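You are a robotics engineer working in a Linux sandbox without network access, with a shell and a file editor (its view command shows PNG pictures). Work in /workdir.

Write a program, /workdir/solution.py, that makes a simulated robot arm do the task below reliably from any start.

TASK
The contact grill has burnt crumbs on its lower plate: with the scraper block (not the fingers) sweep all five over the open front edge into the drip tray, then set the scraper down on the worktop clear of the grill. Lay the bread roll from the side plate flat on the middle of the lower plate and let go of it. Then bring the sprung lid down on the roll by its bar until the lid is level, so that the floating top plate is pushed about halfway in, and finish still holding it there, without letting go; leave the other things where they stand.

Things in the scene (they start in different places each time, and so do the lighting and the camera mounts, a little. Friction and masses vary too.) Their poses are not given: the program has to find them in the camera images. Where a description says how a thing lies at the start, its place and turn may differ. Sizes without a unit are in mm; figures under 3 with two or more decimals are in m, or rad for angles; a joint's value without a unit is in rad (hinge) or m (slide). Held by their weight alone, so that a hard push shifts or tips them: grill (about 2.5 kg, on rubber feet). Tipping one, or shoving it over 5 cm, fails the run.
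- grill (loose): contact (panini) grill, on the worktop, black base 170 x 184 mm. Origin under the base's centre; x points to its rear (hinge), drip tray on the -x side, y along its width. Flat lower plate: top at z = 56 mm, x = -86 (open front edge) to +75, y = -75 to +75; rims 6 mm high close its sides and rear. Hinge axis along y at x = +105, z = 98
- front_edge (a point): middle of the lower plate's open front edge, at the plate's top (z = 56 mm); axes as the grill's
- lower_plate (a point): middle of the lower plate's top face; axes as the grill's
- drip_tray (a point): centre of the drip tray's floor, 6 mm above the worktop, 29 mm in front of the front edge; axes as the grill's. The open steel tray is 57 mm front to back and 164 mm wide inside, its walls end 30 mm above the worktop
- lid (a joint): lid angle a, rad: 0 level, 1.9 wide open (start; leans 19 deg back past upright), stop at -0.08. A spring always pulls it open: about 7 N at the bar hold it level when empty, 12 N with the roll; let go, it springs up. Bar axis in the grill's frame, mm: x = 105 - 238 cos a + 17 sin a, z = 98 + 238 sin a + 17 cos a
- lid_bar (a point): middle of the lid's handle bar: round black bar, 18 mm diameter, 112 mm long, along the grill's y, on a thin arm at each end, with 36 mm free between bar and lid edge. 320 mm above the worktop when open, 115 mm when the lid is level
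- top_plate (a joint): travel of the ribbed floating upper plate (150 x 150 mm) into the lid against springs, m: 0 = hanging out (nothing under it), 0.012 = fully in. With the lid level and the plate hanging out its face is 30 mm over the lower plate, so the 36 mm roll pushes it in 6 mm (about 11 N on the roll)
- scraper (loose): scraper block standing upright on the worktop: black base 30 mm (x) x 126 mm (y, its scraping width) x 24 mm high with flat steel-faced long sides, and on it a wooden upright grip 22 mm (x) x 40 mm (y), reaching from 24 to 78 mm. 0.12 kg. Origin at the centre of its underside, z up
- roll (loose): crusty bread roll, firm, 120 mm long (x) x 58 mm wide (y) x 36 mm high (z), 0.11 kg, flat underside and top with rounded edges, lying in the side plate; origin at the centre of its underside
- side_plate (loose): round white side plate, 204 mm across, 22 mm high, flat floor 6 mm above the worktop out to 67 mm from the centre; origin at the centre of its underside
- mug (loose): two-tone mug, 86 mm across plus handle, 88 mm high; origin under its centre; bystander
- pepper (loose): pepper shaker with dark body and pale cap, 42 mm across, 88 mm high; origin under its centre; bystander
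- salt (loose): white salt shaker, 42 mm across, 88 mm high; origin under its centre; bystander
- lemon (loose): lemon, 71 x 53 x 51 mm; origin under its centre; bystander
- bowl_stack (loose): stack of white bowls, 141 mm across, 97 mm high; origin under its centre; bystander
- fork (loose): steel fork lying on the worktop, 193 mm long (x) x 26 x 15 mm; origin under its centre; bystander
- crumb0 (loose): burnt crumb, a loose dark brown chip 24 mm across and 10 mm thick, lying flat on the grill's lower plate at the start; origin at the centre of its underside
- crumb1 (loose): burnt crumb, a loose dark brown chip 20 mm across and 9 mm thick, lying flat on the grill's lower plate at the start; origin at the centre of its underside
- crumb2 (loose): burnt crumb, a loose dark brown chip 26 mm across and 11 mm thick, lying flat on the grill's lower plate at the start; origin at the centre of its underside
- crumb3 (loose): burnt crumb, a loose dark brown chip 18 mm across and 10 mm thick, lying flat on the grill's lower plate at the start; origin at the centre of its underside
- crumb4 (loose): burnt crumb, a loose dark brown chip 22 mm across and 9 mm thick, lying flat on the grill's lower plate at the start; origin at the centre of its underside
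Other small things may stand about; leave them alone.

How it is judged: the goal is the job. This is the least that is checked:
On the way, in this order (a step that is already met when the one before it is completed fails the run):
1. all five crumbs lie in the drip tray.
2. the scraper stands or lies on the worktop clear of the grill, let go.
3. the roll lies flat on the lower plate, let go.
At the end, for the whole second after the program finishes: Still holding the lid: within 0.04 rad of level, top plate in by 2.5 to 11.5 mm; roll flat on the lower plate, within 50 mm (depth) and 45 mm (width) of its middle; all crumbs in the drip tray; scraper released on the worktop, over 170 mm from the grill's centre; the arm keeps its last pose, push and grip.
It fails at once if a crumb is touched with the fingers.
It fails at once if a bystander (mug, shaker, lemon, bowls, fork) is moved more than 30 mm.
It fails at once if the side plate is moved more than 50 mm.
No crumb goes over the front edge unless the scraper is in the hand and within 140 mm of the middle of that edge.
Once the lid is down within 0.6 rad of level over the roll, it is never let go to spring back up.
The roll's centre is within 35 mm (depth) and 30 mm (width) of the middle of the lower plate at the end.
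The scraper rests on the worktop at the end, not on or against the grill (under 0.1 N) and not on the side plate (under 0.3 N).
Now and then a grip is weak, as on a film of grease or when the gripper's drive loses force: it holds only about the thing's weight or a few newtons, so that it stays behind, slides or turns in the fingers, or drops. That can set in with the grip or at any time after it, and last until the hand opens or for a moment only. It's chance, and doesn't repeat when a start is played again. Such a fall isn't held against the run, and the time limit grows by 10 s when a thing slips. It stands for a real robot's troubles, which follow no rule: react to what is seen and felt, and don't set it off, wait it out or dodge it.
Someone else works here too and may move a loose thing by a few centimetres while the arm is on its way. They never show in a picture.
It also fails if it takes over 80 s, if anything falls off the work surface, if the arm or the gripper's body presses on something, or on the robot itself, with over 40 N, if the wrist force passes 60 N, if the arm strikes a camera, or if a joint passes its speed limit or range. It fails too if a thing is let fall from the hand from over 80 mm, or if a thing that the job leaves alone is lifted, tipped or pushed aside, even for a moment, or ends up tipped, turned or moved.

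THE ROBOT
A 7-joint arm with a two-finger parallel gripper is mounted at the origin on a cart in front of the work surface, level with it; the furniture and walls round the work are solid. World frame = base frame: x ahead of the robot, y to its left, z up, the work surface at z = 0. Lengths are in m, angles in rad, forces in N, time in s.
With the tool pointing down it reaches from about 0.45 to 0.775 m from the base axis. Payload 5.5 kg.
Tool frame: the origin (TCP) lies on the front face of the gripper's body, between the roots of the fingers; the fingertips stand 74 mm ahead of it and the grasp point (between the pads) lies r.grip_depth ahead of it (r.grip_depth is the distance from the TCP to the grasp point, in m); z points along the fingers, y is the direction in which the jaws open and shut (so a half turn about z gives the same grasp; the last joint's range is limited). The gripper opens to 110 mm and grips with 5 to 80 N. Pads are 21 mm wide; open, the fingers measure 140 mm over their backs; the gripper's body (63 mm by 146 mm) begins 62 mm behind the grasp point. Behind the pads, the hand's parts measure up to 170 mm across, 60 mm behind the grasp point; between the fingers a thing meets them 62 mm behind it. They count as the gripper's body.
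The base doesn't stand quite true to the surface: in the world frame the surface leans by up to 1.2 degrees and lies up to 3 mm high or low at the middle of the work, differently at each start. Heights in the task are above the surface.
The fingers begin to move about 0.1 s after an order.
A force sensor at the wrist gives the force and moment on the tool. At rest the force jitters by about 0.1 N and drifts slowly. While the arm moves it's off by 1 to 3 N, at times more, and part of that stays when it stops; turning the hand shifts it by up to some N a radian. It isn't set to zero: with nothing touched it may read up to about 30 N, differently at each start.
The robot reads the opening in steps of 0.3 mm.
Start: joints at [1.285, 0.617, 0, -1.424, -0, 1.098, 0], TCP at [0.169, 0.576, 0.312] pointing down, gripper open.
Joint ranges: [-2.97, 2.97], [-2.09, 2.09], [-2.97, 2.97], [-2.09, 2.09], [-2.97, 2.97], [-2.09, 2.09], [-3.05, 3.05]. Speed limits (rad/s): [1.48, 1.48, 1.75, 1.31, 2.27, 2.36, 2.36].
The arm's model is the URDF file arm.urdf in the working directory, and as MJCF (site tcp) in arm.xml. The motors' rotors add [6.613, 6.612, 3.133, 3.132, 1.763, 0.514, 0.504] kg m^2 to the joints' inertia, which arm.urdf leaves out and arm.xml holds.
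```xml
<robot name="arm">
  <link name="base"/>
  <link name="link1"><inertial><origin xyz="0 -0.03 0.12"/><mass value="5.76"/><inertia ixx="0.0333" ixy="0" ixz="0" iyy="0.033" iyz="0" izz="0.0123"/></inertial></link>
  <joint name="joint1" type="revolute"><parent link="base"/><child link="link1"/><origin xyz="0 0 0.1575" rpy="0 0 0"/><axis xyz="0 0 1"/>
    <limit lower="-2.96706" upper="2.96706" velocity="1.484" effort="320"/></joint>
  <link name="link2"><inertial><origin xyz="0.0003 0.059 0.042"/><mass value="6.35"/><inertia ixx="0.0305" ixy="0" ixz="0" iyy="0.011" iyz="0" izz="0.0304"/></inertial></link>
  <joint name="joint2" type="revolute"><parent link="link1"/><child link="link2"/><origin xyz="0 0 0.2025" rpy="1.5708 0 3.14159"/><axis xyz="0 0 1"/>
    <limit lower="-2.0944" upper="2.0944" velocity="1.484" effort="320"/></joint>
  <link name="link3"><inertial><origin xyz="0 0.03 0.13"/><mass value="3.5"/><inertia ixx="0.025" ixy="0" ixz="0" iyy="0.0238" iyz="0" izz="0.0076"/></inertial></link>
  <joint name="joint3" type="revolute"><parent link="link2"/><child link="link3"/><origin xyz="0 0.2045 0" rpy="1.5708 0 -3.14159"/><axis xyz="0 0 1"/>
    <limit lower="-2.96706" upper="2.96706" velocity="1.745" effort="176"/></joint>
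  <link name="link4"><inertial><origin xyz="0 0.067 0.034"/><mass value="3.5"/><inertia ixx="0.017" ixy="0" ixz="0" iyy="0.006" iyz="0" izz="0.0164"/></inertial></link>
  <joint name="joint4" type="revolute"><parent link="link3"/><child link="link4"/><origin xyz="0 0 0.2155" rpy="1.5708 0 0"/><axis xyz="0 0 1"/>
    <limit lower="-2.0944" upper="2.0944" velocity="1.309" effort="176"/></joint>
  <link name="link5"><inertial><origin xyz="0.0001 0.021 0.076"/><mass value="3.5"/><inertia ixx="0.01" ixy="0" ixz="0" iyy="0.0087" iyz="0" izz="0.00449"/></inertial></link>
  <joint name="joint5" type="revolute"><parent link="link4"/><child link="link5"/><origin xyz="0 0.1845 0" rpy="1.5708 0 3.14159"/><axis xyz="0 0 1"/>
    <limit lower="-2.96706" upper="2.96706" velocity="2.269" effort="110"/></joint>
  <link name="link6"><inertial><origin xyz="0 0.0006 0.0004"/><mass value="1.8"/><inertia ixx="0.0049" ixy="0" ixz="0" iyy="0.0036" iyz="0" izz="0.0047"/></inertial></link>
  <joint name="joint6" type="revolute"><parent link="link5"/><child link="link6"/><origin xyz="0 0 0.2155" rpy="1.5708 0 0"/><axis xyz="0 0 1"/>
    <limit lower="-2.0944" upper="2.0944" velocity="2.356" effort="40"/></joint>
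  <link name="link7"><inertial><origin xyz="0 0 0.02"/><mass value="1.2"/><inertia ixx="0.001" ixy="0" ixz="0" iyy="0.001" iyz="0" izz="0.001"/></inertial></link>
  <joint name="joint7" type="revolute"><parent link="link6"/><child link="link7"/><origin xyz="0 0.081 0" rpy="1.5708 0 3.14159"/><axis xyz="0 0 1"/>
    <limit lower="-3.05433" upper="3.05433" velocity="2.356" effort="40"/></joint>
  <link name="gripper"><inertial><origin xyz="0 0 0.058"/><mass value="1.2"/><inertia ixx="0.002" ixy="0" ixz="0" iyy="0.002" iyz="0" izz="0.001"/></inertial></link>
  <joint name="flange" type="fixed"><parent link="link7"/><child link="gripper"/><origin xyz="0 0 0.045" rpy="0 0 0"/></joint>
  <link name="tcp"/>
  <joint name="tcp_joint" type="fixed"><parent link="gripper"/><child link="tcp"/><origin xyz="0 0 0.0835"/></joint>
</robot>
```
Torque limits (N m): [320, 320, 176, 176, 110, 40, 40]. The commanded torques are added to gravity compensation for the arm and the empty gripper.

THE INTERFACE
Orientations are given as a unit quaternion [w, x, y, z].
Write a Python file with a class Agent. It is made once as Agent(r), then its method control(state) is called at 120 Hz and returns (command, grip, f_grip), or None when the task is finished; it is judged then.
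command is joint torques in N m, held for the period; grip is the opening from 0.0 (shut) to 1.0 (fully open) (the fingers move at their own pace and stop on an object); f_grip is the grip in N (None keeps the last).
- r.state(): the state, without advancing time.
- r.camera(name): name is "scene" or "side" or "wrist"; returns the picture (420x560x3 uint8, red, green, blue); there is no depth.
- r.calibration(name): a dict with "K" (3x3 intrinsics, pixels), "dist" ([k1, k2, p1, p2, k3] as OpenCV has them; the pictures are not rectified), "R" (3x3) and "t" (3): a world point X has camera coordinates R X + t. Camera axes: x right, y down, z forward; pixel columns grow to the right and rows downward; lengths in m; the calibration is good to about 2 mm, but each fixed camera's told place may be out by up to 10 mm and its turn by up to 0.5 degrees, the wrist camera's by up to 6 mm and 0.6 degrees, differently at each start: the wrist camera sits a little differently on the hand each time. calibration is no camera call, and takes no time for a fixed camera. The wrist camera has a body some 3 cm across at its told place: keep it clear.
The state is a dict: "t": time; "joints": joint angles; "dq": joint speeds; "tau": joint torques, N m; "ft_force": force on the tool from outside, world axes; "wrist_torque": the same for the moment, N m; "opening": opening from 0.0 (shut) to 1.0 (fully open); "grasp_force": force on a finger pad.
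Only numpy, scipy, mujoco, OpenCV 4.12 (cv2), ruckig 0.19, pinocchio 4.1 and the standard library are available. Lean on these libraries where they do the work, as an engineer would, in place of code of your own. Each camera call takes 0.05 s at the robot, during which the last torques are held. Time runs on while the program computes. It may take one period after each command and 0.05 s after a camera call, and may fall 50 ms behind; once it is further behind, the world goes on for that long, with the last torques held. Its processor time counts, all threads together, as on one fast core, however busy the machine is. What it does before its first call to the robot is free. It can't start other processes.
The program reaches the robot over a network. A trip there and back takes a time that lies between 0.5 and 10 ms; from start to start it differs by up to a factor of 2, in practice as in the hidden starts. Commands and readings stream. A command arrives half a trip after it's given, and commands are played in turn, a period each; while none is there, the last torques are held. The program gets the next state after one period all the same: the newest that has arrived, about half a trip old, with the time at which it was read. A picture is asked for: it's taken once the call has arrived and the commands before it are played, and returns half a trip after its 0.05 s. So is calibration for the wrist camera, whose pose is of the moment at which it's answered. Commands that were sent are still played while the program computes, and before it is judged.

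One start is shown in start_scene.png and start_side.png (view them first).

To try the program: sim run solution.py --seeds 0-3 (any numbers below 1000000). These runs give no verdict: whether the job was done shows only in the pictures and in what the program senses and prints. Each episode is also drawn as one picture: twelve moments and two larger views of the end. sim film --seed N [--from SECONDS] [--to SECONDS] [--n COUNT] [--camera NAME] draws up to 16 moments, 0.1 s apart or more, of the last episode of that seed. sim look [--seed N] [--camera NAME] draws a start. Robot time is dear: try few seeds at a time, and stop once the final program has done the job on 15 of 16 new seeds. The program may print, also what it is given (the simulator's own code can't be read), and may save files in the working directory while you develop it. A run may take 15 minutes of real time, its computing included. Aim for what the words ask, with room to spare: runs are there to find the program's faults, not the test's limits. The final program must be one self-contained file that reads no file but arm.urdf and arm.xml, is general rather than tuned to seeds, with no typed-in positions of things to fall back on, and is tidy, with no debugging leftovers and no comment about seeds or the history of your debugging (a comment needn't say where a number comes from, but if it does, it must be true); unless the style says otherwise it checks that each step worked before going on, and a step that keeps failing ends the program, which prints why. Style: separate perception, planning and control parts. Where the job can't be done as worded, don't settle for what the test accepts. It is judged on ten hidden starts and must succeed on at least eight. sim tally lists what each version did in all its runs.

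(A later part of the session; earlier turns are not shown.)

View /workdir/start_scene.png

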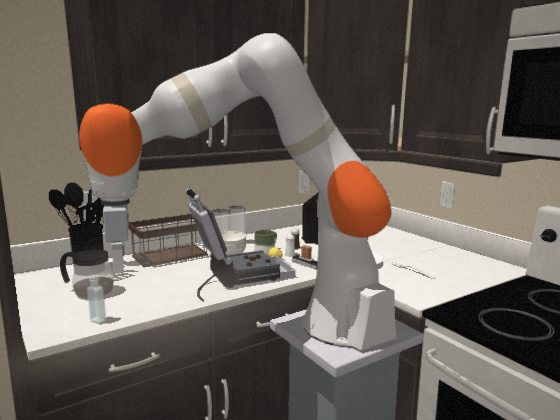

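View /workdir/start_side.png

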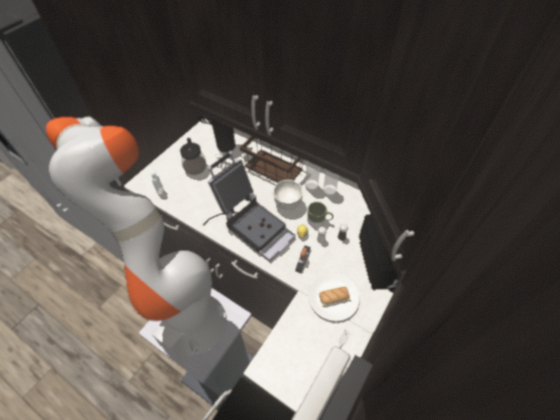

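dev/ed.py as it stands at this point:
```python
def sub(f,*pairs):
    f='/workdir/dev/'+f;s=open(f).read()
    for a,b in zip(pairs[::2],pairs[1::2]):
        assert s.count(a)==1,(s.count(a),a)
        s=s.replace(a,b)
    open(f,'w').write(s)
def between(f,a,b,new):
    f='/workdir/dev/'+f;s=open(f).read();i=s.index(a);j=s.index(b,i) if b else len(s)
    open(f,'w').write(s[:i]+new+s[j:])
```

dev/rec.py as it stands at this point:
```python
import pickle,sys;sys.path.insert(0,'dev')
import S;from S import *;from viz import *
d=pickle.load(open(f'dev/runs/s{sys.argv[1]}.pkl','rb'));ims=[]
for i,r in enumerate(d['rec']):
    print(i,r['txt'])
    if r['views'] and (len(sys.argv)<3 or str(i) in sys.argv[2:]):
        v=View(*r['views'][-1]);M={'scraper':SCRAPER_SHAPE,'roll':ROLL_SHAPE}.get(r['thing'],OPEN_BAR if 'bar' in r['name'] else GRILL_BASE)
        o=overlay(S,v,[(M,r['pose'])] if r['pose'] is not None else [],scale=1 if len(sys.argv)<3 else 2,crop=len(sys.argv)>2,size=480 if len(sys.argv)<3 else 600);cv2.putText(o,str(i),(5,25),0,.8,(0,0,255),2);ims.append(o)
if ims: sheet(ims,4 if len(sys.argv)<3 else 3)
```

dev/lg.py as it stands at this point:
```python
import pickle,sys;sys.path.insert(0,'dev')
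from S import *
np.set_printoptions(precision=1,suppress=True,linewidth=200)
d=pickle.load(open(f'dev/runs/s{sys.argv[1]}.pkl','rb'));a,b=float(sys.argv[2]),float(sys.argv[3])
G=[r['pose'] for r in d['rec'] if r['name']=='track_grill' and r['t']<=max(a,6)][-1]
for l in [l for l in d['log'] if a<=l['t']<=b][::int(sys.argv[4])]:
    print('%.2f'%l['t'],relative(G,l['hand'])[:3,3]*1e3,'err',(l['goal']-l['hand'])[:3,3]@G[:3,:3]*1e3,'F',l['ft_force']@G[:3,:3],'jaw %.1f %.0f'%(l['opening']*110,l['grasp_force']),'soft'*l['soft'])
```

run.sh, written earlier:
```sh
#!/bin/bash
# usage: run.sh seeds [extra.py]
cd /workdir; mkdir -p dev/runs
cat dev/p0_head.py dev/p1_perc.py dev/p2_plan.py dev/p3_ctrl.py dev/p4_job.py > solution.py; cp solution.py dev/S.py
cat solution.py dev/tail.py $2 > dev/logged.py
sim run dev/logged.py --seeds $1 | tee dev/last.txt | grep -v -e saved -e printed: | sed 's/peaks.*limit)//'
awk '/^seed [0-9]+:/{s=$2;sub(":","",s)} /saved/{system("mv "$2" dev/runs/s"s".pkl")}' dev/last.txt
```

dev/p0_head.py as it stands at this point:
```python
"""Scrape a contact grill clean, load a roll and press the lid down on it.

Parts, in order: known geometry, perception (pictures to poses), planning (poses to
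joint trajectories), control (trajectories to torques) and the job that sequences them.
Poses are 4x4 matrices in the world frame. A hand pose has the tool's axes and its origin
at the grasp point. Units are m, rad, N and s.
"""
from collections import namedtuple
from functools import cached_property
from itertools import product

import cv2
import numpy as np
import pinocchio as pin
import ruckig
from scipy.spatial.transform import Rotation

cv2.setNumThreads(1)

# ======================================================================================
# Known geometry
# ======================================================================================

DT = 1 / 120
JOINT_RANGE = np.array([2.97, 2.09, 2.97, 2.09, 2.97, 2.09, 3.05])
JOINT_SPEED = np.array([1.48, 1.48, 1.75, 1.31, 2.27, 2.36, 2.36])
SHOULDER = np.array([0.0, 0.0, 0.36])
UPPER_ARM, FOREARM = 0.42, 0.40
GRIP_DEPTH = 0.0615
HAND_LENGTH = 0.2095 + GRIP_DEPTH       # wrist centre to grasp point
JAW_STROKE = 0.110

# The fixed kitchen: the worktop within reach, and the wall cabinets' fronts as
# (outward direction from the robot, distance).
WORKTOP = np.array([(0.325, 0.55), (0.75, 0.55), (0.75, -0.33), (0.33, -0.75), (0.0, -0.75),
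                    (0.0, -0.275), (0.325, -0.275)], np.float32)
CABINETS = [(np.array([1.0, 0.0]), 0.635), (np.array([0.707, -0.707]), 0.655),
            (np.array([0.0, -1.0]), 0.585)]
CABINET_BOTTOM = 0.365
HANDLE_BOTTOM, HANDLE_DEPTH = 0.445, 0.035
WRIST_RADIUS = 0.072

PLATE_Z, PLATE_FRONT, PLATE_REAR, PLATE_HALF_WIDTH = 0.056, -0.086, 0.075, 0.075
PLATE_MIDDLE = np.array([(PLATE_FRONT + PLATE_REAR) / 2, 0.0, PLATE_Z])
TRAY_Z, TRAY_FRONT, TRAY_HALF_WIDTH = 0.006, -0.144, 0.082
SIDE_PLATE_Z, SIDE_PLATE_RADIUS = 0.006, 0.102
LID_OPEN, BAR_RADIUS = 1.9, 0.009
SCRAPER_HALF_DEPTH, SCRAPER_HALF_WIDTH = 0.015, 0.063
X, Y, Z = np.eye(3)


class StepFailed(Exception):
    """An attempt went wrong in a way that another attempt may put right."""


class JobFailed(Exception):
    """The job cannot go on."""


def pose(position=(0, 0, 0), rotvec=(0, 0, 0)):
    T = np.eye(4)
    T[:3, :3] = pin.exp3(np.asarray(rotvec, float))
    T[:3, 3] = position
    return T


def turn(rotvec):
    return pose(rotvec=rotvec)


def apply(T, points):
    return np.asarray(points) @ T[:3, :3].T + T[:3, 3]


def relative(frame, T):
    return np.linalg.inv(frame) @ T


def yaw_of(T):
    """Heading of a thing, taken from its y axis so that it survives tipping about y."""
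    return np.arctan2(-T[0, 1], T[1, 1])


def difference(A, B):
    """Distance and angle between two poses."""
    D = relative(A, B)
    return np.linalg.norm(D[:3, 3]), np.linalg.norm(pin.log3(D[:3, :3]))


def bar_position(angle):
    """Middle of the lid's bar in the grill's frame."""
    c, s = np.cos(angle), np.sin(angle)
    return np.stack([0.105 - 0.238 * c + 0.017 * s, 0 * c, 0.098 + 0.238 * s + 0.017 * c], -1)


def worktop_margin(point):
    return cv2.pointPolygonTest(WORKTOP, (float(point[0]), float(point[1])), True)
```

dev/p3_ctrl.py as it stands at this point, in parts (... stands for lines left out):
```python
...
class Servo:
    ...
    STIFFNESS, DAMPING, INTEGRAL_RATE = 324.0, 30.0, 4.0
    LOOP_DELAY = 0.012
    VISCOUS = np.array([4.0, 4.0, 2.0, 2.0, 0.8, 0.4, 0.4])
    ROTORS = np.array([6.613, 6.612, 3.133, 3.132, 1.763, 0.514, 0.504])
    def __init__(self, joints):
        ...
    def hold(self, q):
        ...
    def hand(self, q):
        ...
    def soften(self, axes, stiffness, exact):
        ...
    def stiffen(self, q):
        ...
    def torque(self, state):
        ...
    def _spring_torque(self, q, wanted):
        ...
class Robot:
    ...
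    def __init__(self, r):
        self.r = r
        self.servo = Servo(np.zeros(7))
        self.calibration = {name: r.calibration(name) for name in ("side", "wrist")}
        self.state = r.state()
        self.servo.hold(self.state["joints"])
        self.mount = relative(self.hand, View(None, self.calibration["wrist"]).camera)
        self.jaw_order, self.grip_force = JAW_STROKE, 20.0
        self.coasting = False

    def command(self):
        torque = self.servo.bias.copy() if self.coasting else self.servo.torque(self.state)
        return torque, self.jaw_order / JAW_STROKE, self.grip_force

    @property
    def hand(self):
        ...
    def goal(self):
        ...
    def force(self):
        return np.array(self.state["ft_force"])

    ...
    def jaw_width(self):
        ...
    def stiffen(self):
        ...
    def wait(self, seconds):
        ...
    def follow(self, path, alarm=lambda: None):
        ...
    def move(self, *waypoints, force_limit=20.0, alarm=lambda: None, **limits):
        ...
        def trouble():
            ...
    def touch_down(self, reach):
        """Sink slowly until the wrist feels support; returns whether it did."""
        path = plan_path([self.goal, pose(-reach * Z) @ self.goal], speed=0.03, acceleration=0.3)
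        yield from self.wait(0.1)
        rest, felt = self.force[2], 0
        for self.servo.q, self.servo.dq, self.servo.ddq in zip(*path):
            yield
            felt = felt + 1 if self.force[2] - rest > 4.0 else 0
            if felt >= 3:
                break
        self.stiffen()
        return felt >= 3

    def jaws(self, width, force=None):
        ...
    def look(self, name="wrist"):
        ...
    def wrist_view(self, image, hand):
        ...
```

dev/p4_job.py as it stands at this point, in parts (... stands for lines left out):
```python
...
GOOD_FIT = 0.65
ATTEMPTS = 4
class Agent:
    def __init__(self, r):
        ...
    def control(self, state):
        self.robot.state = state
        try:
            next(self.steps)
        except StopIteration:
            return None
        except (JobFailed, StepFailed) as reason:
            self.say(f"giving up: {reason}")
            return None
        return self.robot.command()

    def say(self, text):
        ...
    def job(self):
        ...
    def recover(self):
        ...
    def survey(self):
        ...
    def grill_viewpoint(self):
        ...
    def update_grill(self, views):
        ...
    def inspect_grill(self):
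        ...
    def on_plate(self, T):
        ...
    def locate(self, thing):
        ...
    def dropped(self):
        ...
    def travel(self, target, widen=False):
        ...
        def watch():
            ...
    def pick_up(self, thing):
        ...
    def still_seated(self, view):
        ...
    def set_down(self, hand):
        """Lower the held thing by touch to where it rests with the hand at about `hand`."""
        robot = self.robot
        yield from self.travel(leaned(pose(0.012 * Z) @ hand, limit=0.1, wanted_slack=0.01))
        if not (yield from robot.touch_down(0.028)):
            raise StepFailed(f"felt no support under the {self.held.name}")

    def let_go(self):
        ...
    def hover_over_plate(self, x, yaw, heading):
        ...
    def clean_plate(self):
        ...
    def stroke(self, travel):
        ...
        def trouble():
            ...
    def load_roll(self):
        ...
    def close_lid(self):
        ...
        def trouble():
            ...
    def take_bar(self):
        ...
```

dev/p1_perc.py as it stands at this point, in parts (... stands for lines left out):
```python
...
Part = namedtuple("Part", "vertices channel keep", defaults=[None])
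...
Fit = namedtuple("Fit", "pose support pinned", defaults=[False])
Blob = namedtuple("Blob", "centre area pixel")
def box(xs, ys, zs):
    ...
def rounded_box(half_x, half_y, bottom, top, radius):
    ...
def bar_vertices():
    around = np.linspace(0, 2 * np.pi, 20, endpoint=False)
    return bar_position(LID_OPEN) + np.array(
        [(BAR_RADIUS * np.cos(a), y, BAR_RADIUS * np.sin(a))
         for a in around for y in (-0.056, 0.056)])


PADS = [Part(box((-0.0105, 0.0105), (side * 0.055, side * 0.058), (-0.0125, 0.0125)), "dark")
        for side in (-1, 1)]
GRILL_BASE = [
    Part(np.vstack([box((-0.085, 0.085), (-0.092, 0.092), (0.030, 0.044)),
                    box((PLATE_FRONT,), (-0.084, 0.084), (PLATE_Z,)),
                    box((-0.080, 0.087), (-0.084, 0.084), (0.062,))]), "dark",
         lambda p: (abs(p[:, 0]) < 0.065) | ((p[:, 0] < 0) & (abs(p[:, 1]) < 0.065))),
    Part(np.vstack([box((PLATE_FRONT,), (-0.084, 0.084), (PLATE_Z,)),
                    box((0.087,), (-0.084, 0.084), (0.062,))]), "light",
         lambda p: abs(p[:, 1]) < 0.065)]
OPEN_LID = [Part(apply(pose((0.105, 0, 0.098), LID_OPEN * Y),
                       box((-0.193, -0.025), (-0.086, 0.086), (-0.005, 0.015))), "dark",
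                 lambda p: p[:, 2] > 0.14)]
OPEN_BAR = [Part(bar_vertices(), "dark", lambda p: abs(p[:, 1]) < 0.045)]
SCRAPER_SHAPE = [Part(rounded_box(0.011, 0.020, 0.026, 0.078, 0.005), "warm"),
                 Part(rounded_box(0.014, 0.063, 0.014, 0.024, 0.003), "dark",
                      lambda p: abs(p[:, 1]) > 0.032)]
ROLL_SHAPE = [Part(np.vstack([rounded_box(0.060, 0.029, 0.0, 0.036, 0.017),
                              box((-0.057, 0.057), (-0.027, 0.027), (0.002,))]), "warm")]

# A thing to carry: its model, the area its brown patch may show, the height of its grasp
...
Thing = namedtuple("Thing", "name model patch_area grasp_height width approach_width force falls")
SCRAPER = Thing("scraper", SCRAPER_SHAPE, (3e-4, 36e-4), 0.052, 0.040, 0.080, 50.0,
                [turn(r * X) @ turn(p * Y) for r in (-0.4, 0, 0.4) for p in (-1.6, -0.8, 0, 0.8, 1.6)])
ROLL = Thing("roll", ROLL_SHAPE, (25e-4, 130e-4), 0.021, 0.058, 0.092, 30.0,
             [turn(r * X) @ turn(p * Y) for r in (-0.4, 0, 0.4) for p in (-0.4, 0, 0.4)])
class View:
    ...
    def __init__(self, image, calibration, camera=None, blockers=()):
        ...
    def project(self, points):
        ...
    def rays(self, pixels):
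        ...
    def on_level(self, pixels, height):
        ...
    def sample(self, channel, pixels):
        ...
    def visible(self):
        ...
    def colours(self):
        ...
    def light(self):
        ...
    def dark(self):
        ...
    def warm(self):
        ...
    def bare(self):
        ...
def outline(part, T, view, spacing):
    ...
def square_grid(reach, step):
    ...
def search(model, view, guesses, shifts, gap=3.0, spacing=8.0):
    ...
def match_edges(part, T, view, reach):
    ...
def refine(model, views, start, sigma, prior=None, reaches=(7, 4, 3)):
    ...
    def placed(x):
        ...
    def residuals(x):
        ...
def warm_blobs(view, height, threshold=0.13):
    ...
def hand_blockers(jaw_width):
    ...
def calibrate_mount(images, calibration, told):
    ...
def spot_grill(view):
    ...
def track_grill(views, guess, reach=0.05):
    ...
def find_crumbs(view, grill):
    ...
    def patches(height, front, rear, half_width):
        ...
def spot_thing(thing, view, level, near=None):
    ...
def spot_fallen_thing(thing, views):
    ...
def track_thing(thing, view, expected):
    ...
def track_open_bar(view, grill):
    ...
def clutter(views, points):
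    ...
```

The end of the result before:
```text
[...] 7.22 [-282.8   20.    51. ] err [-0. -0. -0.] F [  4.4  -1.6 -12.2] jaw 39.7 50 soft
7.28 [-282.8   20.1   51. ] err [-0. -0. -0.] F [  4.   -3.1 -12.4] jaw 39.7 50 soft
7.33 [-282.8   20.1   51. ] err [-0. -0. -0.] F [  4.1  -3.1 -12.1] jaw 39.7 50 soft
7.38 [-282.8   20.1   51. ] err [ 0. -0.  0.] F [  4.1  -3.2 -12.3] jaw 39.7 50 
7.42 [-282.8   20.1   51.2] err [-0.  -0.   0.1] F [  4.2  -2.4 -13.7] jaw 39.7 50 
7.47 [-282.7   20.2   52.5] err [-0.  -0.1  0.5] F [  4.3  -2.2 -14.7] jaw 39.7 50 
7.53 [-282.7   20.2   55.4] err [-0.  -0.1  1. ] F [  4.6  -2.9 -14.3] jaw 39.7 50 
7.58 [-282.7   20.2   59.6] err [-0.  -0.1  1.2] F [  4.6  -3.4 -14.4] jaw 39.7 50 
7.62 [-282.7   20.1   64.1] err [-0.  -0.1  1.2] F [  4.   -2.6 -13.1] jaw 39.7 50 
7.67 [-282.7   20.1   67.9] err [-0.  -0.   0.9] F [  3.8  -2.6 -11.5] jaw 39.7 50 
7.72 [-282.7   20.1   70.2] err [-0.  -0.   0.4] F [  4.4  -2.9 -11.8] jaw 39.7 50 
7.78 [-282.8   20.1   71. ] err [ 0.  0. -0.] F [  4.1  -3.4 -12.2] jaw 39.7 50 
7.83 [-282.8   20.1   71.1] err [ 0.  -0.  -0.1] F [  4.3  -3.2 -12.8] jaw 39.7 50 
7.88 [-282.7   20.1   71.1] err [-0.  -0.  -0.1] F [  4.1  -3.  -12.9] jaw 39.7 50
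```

```bash
cd /workdir/dev; cp runs/s0.pkl runs/sregrasp.pkl; python - <<'E'
from ed import *
sub('p0_head.py',"import namedtuple","import deque, namedtuple")
sub('p3_ctrl.py',"        self.state = r.state()\n","        self.forces = deque(maxlen=4)\n        self.sense(r.state())\n",
"    def command(self):","    def sense(self, state):\n        self.state = state\n        self.forces.append(state[\"ft_force\"])\n\n    def command(self):",
'return np.array(self.state["ft_force"])','return np.mean(self.forces, 0)',
"speed=0.03, acceleration=0.3","speed=0.014, acceleration=0.2")
between('p3_ctrl.py',"        rest, felt = self.force[2], 0","    def jaws",'''        rest, felt = self.force[2], False
        for self.servo.q, self.servo.dq, self.servo.ddq in zip(*path):
            yield
            felt = self.force[2] - rest > 3.5
            if felt:
                break
        self.stiffen()
        yield from self.wait(0.1)
        return felt

''')
sub('p4_job.py',"self.robot.state = state","self.robot.sense(state)","pose(0.012 * Z) @ hand","pose(0.009 * Z) @ hand","touch_down(0.028)","touch_down(0.025)")
sub('p1_perc.py',"0.026, 0.078, 0.005","0.024, 0.078, 0.005","rounded_box(0.014, 0.063, 0.014, 0.024, 0.003)","rounded_box(0.014, 0.063, 0.018, 0.024, 0.002)")
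E
cd ..; dev/run.sh 0; python dev/rec.py 0
```

View /workdir/dev/m.png

```text
seed 0: ran (37.36 s, 0.23 s of it while the program computed)
  : {'wrist_N': 18.39, 'joint_speed': 0.65}
    [  4.2 s] found the grill, with 5 crumbs
    [ 11.6 s] clean_plate: the hand ran into something
    [ 16.5 s] clean_plate: the scraper did not come up with the hand
    [ 26.4 s] clean_plate: the hand ran into something
    [ 34.2 s] clean_plate: the hand ran into something
    [ 35.9 s] giving up: clean_plate failed 4 times
seed 0 drawn, picture: /workdir/pics/film_5_0.png
1 run
0   0.1 spot_grill  sup 0.95 [478.4 147.3  -0. ] [78.3 -0.   0. ] cpu 0.18 
1   0.1 spot_thing scraper sup 0.92 [ 401.6 -121.1   -0. ] [104.8  -0.    0. ] cpu 0.02 
2   0.1 spot_thing roll sup 1.00 [ 409.9 -316.5    5.9] [160.  -0.   0.] cpu 0.02 
3   4.2 calibrate_mount  sup 1.00 [ -70.9   -8.7 -122.1] [-89.9   0.1 -15.4] cpu 0.03 [-1.9 -3.2  2.3]
4   4.2 track_grill  sup 1.00 [495.6 150.6  -1.3] [77.7 -0.1  0.1] cpu 0.07 
5   5.4 spot_thing scraper sup 0.94 [ 416.2 -121.3   -3.2] [104.9  -0.4   0. ] cpu 0.10 
6   6.9 track_thing scraper sup 0.73 [ 415.  -121.2   -2.6] [105.3   1.1  -0.2] cpu 0.02 d=[0.3 1.1 0.5] 0.027
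7   7.9 track_thing scraper sup 0.59 [ 414.1 -121.4   18.2] [104.6  -1.3   2.4] cpu 0.02 d=[-0.2 -0.2  1.2] 0.007
8   9.7 track_thing scraper sup 0.67 [502.3 178.8 122.5] [78.   0.1 -0.1] cpu 0.03 d=[-0.9 -0.4  0.8] 0.006
9   9.7 track_grill  sup 0.99 [494.5 150.1  -1.2] [77.7 -0.2  0.1] cpu 0.06 
10  14.1 spot_thing scraper sup 1.00 [506.5 201.4  55.4] [77.6 -0.2  0. ] cpu 0.06 
11  15.5 track_thing scraper sup 0.65 [505.4 201.9  58.6] [78.   0.4 -0.2] cpu 0.02 d=[0.2 1.2 3.2] 0.012
12  16.5 track_thing scraper sup 0.70 [509.5 194.6  71.7] [77.8  1.3 -0.3] cpu 0.02 d=[-6.  -4.5 -3.8] 0.027
13  21.1 spot_thing scraper sup 1.00 [494.7 204.6  55.2] [78.8 -0.2 -0. ] cpu 0.07 
14  22.5 track_thing scraper sup 0.68 [492.6 204.   60.9] [78.6  0.7  0.6] cpu 0.02 d=[-1.   2.   5.7] 0.019
15  23.5 track_thing scraper sup 0.63 [494.4 202.8  77.6] [78.9  1.1 -0.2] cpu 0.02 d=[-1.8 -0.1  2.3] 0.023
16  24.4 track_thing scraper sup 0.66 [502.  178.6 123.9] [77.9  0.2 -0.2] cpu 0.01 d=[-1.1 -0.1  2.1] 0.007
17  24.4 track_grill  sup 0.98 [494.5 150.1  -1.2] [77.8 -0.2  0.1] cpu 0.04 
18  28.9 spot_thing scraper sup 1.00 [506.4 201.4  55.4] [77.7 -0.2 -0. ] cpu 0.06 
19  30.3 track_thing scraper sup 0.65 [505.4 201.9  58.6] [78.   0.3 -0.2] cpu 0.01 d=[0.3 1.2 3.1] 0.011
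20  31.3 track_thing scraper sup 0.60 [506.  199.1  78.8] [77.7  1.4 -0.2] cpu 0.02 d=[-2.4 -0.2  3.3] 0.029
21  32.2 track_thing scraper sup 0.65 [501.9 178.6 123.7] [78.   0.1 -0.2] cpu 0.02 d=[-1.  -0.1  2. ] 0.007
22  32.2 track_grill  sup 0.99 [494.5 150.1  -1.2] [77.7 -0.2  0.1] cpu 0.05
```

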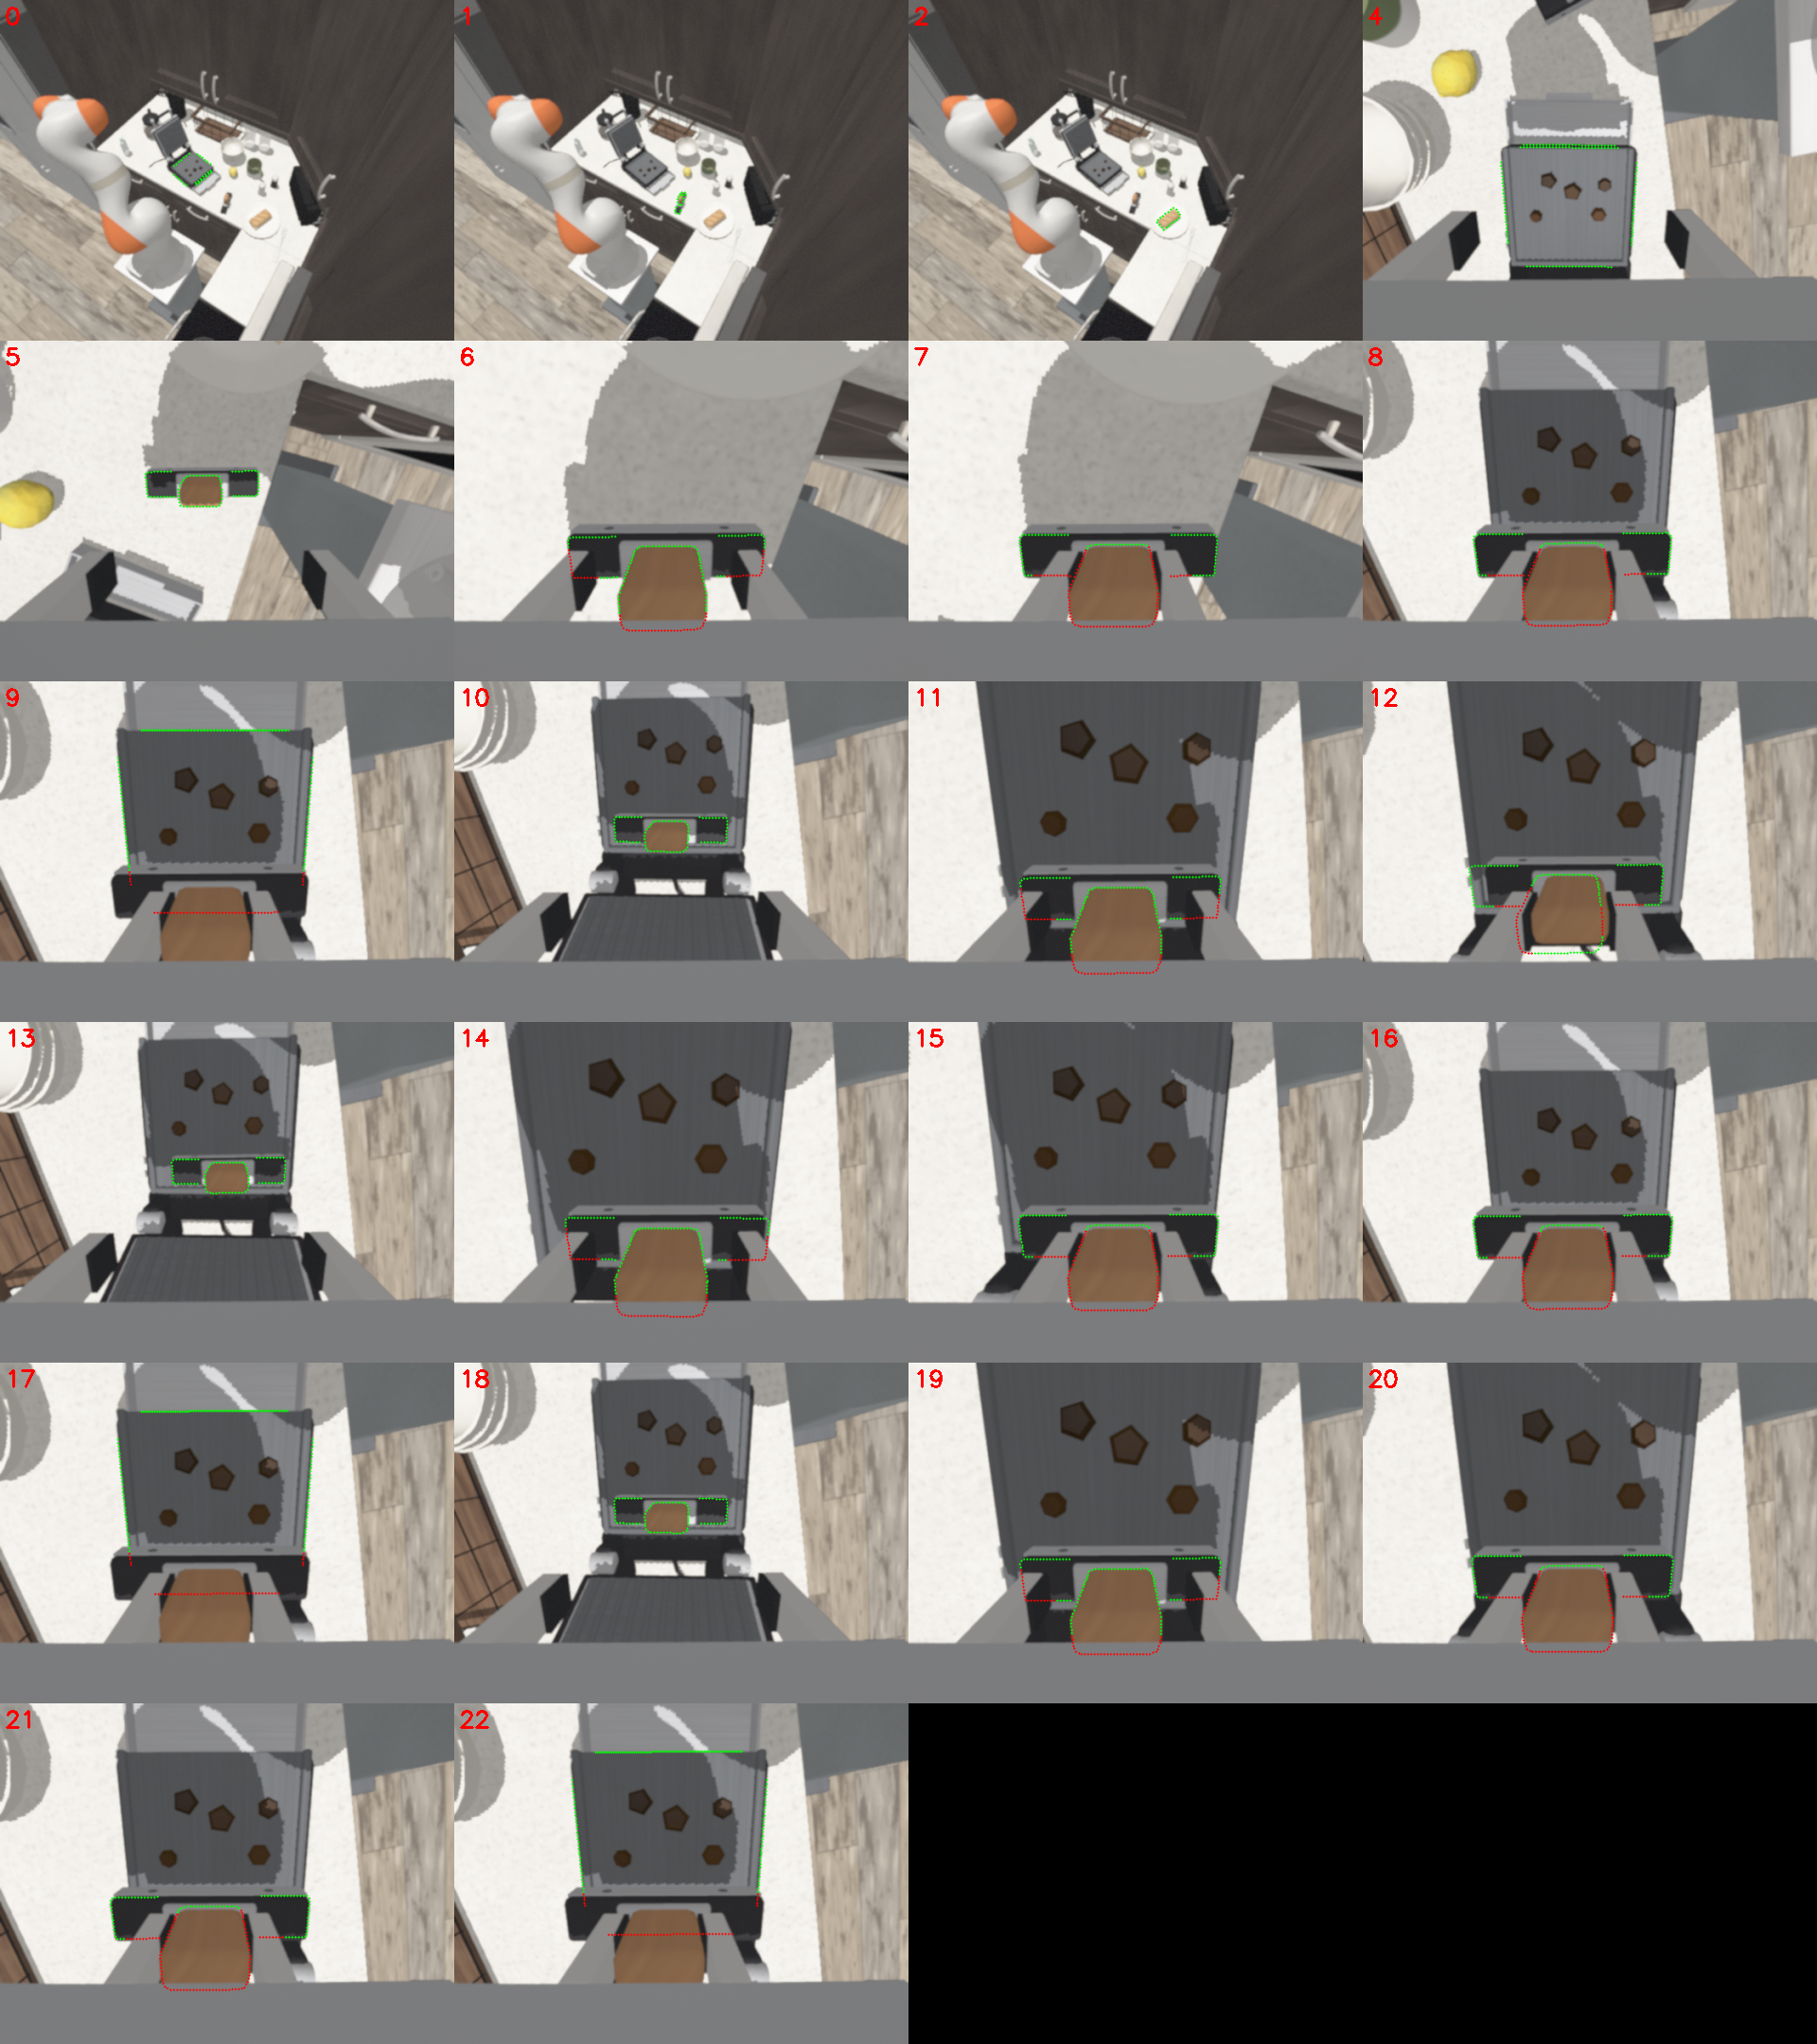

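```bash
cd /workdir; cp dev/runs/s0.pkl dev/runs/sweak.pkl; python dev/lg.py 0 11.2 11.75 2;python dev/lg.py 0 15.7 20.2 12; python dev/rec.py 0 6 7 8 12 >/dev/null; cp dev/m.png dev/m2.png; python dev/rec.py topple 10 12 15 > /dev/null
```

View /workdir/dev/m2.png

```text
11.20 [ 53.    0.9 111.5] err [ 0.  -0.  -0.2] F [  3.8  -1.6 -13.2] jaw 39.7 50 
11.22 [ 53.    0.9 111.3] err [ 0.  -0.  -0.2] F [  4.   -1.7 -13.3] jaw 39.7 50 
11.23 [ 53.    0.9 111.1] err [ 0.  -0.  -0.2] F [  4.   -1.9 -12.6] jaw 39.7 50 
11.25 [ 53.    0.9 110.8] err [ 0.  -0.  -0.2] F [  3.8  -2.2 -12.5] jaw 39.7 50 
11.27 [ 53.    0.9 110.6] err [ 0.   0.  -0.2] F [  3.5  -1.9 -12.6] jaw 39.7 50 
11.28 [ 53.    0.9 110.4] err [ 0.   0.  -0.2] F [  3.4  -1.9 -12.6] jaw 39.7 50 
11.30 [ 53.    0.9 110.2] err [ 0.   0.  -0.2] F [  3.2  -1.9 -12.5] jaw 39.7 50 
11.32 [ 53.    0.9 109.9] err [ 0.   0.  -0.2] F [ 2.4 -2.3 -7.9] jaw 39.7 50 
11.33 [ 53.    0.8 109.8] err [-0.  0. -0.] F [ 1.9 -2.   0.7] jaw 39.7 50 
11.35 [ 53.    0.8 109.8] err [-0.  0.  0.] F [ 2.3 -1.  -0.7] jaw 39.7 50 
11.37 [ 53.    0.8 109.9] err [-0.   0.  -0.1] F [ 3.3 -1.4 -5.9] jaw 39.7 50 
11.38 [ 53.    0.9 109.9] err [-0.  -0.  -0.2] F [  3.3  -2.2 -10.2] jaw 39.7 50 
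11.40 [ 53.    0.9 110. ] err [-0.  -0.  -0.2] F [  3.5  -2.2 -11.8] jaw 39.7 50 
11.42 [ 53.    0.9 110. ] err [-0.  -0.  -0.2] F [  3.5  -2.2 -12.5] jaw 39.7 50 
11.43 [ 53.    0.9 110. ] err [-0.  -0.  -0.2] F [  3.6  -2.1 -12.5] jaw 39.7 50 soft
11.45 [ 53.    0.9 110. ] err [-0.  -0.  -0.2] F [  3.5  -1.9 -12.4] jaw 39.7 50 soft
11.47 [ 53.    0.9 110. ] err [-0.  -0.  -0.2] F [  3.6  -2.  -11.9] jaw 39.7 50 soft
11.48 [ 53.    0.8 110. ] err [-0.  -0.  -0.2] F [  3.5  -2.  -11.6] jaw 39.7 50 soft
11.50 [ 53.    0.8 110. ] err [-0.  -0.  -0.3] F [  3.5  -1.9 -10.6] jaw 39.7 50 soft
11.52 [ 53.    0.8 109.9] err [-0.  -0.  -0.3] F [ 3.1 -1.9 -8. ] jaw 39.7 50 soft
11.53 [ 53.    0.8 109.8] err [-0.   0.  -0.4] F [ 2.6 -2.3 -3.6] jaw 39.7 50 soft
11.55 [ 53.    0.8 109.7] err [-0.   0.  -0.6] F [ 2.3 -2.1  2.5] jaw 39.7 50 soft
11.57 [ 53.    0.8 109.6] err [-0.   0.1 -0.9] F [ 1.5 -1.2 10.8] jaw 39.7 50 soft
11.58 [ 53.    0.7 109.6] err [-0.   0.1 -1.3] F [ 0.8 -0.1 17.6] jaw 39.7 50 soft
11.60 [ 53.    0.7 109.7] err [-0.   0.1 -1.8] F [ 3.7 -0.  -1.6] jaw 39.7 50 soft
11.62 [ 53.    0.8 110. ] err [-0.  -0.  -0.2] F [  3.2  -1.7 -12.1] jaw 39.7 50 
11.63 [ 53.    0.8 110.2] err [-0.  -0.  -0.3] F [  4.   -2.9 -10.9] jaw 39.7 50 
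11.65 [ 53.    0.8 110.2] err [-0.  -0.  -0.4] F [  3.5  -2.  -12.4] jaw 39.7 50 
11.67 [ 53.    0.8 110.3] err [-0.  -0.1 -0.4] F [  3.3  -2.1 -12.9] jaw 39.7 50 
11.68 [ 53.    0.8 110.4] err [-0.  -0.1 -0.2] F [  3.3  -2.3 -13.3] jaw 39.7 50 
11.70 [ 53.    0.8 110.7] err [-0.  -0.  -0.1] F [  3.2  -2.1 -13.4] jaw 39.7 50 
11.72 [ 53.    0.8 111. ] err [-0.  -0.   0.1] F [  3.1  -2.3 -13. ] jaw 39.7 50 
11.73 [ 53.    0.8 111.3] err [-0.  -0.   0.2] F [  3.3  -2.9 -12.8] jaw 39.7 50 
11.75 [ 53.    0.8 111.7] err [-0.  -0.   0.3] F [  3.   -2.7 -12.3] jaw 39.7 50 
15.70 [ 53.   -0.7 108.5] err [ 0.  0. -0.] F [  3.7  -2.3 -11.3] jaw 80.0 0 soft
15.80 [ 53.   -0.7 108.5] err [ 0.   0.  -0.1] F [  3.8  -2.2 -11.5] jaw 57.1 0 soft
15.90 [ 52.9  -0.7 108.6] err [ 0.  -0.  -0.1] F [  3.9  -2.7 -11.9] jaw 39.7 50 soft
16.00 [ 52.9  -0.7 108.5] err [-0. -0. -0.] F [  3.8  -2.5 -11.4] jaw 39.7 50 
16.10 [ 52.9  -0.6 110. ] err [ 0.1 -0.1  0.6] F [  3.5  -2.4 -14.4] jaw 39.7 6 
16.20 [ 52.9  -0.6 118.4] err [ 0.  -0.1  1.4] F [  3.   -2.2 -13.1] jaw 39.7 4 
16.30 [ 53.   -0.6 127. ] err [ 0.  -0.   0.7] F [ 3.1 -2.5 -9.7] jaw 39.7 4 
16.40 [ 53.   -0.6 128.7] err [ 0.  -0.  -0.1] F [  3.4  -1.9 -11.6] jaw 39.7 4 
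16.55 [ 53.   -0.6 128.7] err [ 0.  0. -0.] F [  3.6  -2.2 -12. ] jaw 39.7 4 
16.65 [ 53.   -0.6 130.3] err [-0.  -0.   0.3] F [  3.7  -2.2 -11.7] jaw 39.7 4 
16.75 [ 53.   -0.7 131.6] err [-0.  0.  0.] F [  3.7  -2.1 -11.8] jaw 39.7 4 
16.85 [ 53.   -0.7 131.7] err [-0.  0. -0.] F [  3.7  -2.2 -11.9] jaw 39.7 4 
16.95 [ 53.   -0.7 131.6] err [-0.   0.  -0.1] F [  3.5  -2.4 -11.1] jaw 39.7 4 
17.05 [ 53.   -0.7 130.5] err [-0.   0.  -0.2] F [  3.4  -2.7 -11. ] jaw 39.7 4 
17.15 [ 53.   -0.7 129.1] err [-0.   0.  -0.2] F [  4.   -2.1 -10.7] jaw 39.7 4 
17.25 [ 53.   -0.7 127.7] err [-0.   0.  -0.2] F [  3.4  -2.3 -10.8] jaw 39.7 4 
17.35 [ 53.   -0.7 126.3] err [ 0.   0.  -0.2] F [  3.4  -2.2 -11.4] jaw 39.7 4 
17.45 [ 53.   -0.7 124.9] err [-0.   0.  -0.2] F [  3.5  -2.3 -11.4] jaw 39.7 4 
17.55 [ 53.   -0.7 123.5] err [-0.   0.  -0.2] F [  4.   -2.3 -11.7] jaw 39.7 4 
17.65 [ 53.   -0.7 122. ] err [-0.   0.  -0.2] F [  3.9  -2.3 -11.5] jaw 39.7 4 
17.75 [ 53.   -0.7 120.7] err [-0.   0.  -0.2] F [  3.6  -2.2 -11.3] jaw 39.7 4 
17.85 [ 53.   -0.7 119.3] err [-0.   0.  -0.2] F [  4.1  -2.5 -11.2] jaw 39.7 4 
17.95 [ 53.   -0.7 117.9] err [-0.   0.  -0.2] F [  4.5  -2.2 -10.6] jaw 39.7 4 
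18.05 [ 52.9  -0.6 116.4] err [-0.  -0.  -0.2] F [  3.7  -2.4 -10.8] jaw 39.7 4 
18.15 [ 52.9  -0.6 115. ] err [ 0.  -0.  -0.1] F [  3.4  -2.1 -11.3] jaw 39.7 4 
18.25 [ 52.9  -0.6 113.7] err [ 0.  -0.  -0.2] F [  3.1  -1.9 -11.3] jaw 39.7 4 
18.35 [ 52.9  -0.6 112.2] err [ 0.  -0.  -0.2] F [  3.6  -2.7 -10.8] jaw 39.7 4 
18.45 [ 52.9  -0.6 110.9] err [-0.  -0.  -0.2] F [  3.7  -1.9 -10.8] jaw 39.7 4 
18.55 [ 52.9  -0.6 109.5] err [ 0.  -0.  -0.2] F [  3.6  -1.9 -10.7] jaw 39.7 4 
18.65 [ 52.9  -0.6 108.1] err [ 0.  -0.  -0.2] F [  3.8  -2.2 -11.4] jaw 39.7 4 
18.75 [ 52.9  -0.6 106.7] err [-0.  -0.  -0.2] F [  3.5  -2.5 -10.7] jaw 39.7 4 
18.85 [ 52.9  -0.6 105.3] err [-0.  -0.  -0.2] F [  4.   -1.9 -11.2] jaw 39.7 4 
18.95 [ 52.9  -0.6 103.9] err [ 0.  -0.  -0.2] F [  4.1  -2.2 -11.2] jaw 39.7 4 
19.05 [ 52.9  -0.6 102.5] err [ 0.  -0.  -0.2] F [  3.3  -2.  -11. ] jaw 39.7 4 
19.15 [ 52.9  -0.6 101.1] err [ 0.  -0.  -0.2] F [  3.3  -2.2 -10.9] jaw 39.7 4 
19.25 [52.9 -0.6 99.7] err [-0.  -0.  -0.2] F [  3.6  -1.5 -10.8] jaw 39.7 4 
19.35 [53.  -0.6 99.7] err [-0.1  0.  -0.2] F [  3.8  -2.1 -11.4] jaw 39.7 2 
19.45 [52.9 -0.6 99.6] err [-0.   0.  -0.1] F [ 3.8 -1.8 -9.2] jaw 39.7 4 
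19.55 [53.  -1.  99.7] err [-0.1  0.4 -0.2] F [ 3.7 -3.5 -8.8] jaw 59.7 1 
19.65 [53.1 -1.5 99.8] err [-0.2  0.9 -0.3] F [ 3.6 -4.9 -8.4] jaw 77.4 1 
19.75 [53.1 -1.7 99.8] err [-0.2  1.1 -0.3] F [ 3.5 -5.1 -8. ] jaw 79.7 2 
19.85 [53.1 -1.6 99.8] err [-0.2  1.  -0.3] F [ 3.4 -5.1 -8.4] jaw 80.0 2 
19.95 [ 52.8  -0.4 101.7] err [ 0.1 -0.3  0.9] F [  2.8  -2.4 -14.2] jaw 80.0 0 
20.05 [ 52.7   0.4 114.7] err [ 0.3 -1.   2.9] F [  2.2  -2.2 -15.3] jaw 80.0 0 
20.15 [ 52.8   0.3 135.9] err [ 0.3 -0.9  3.1] F [ 2.  -2.7 -9.8] jaw 80.0 0
```

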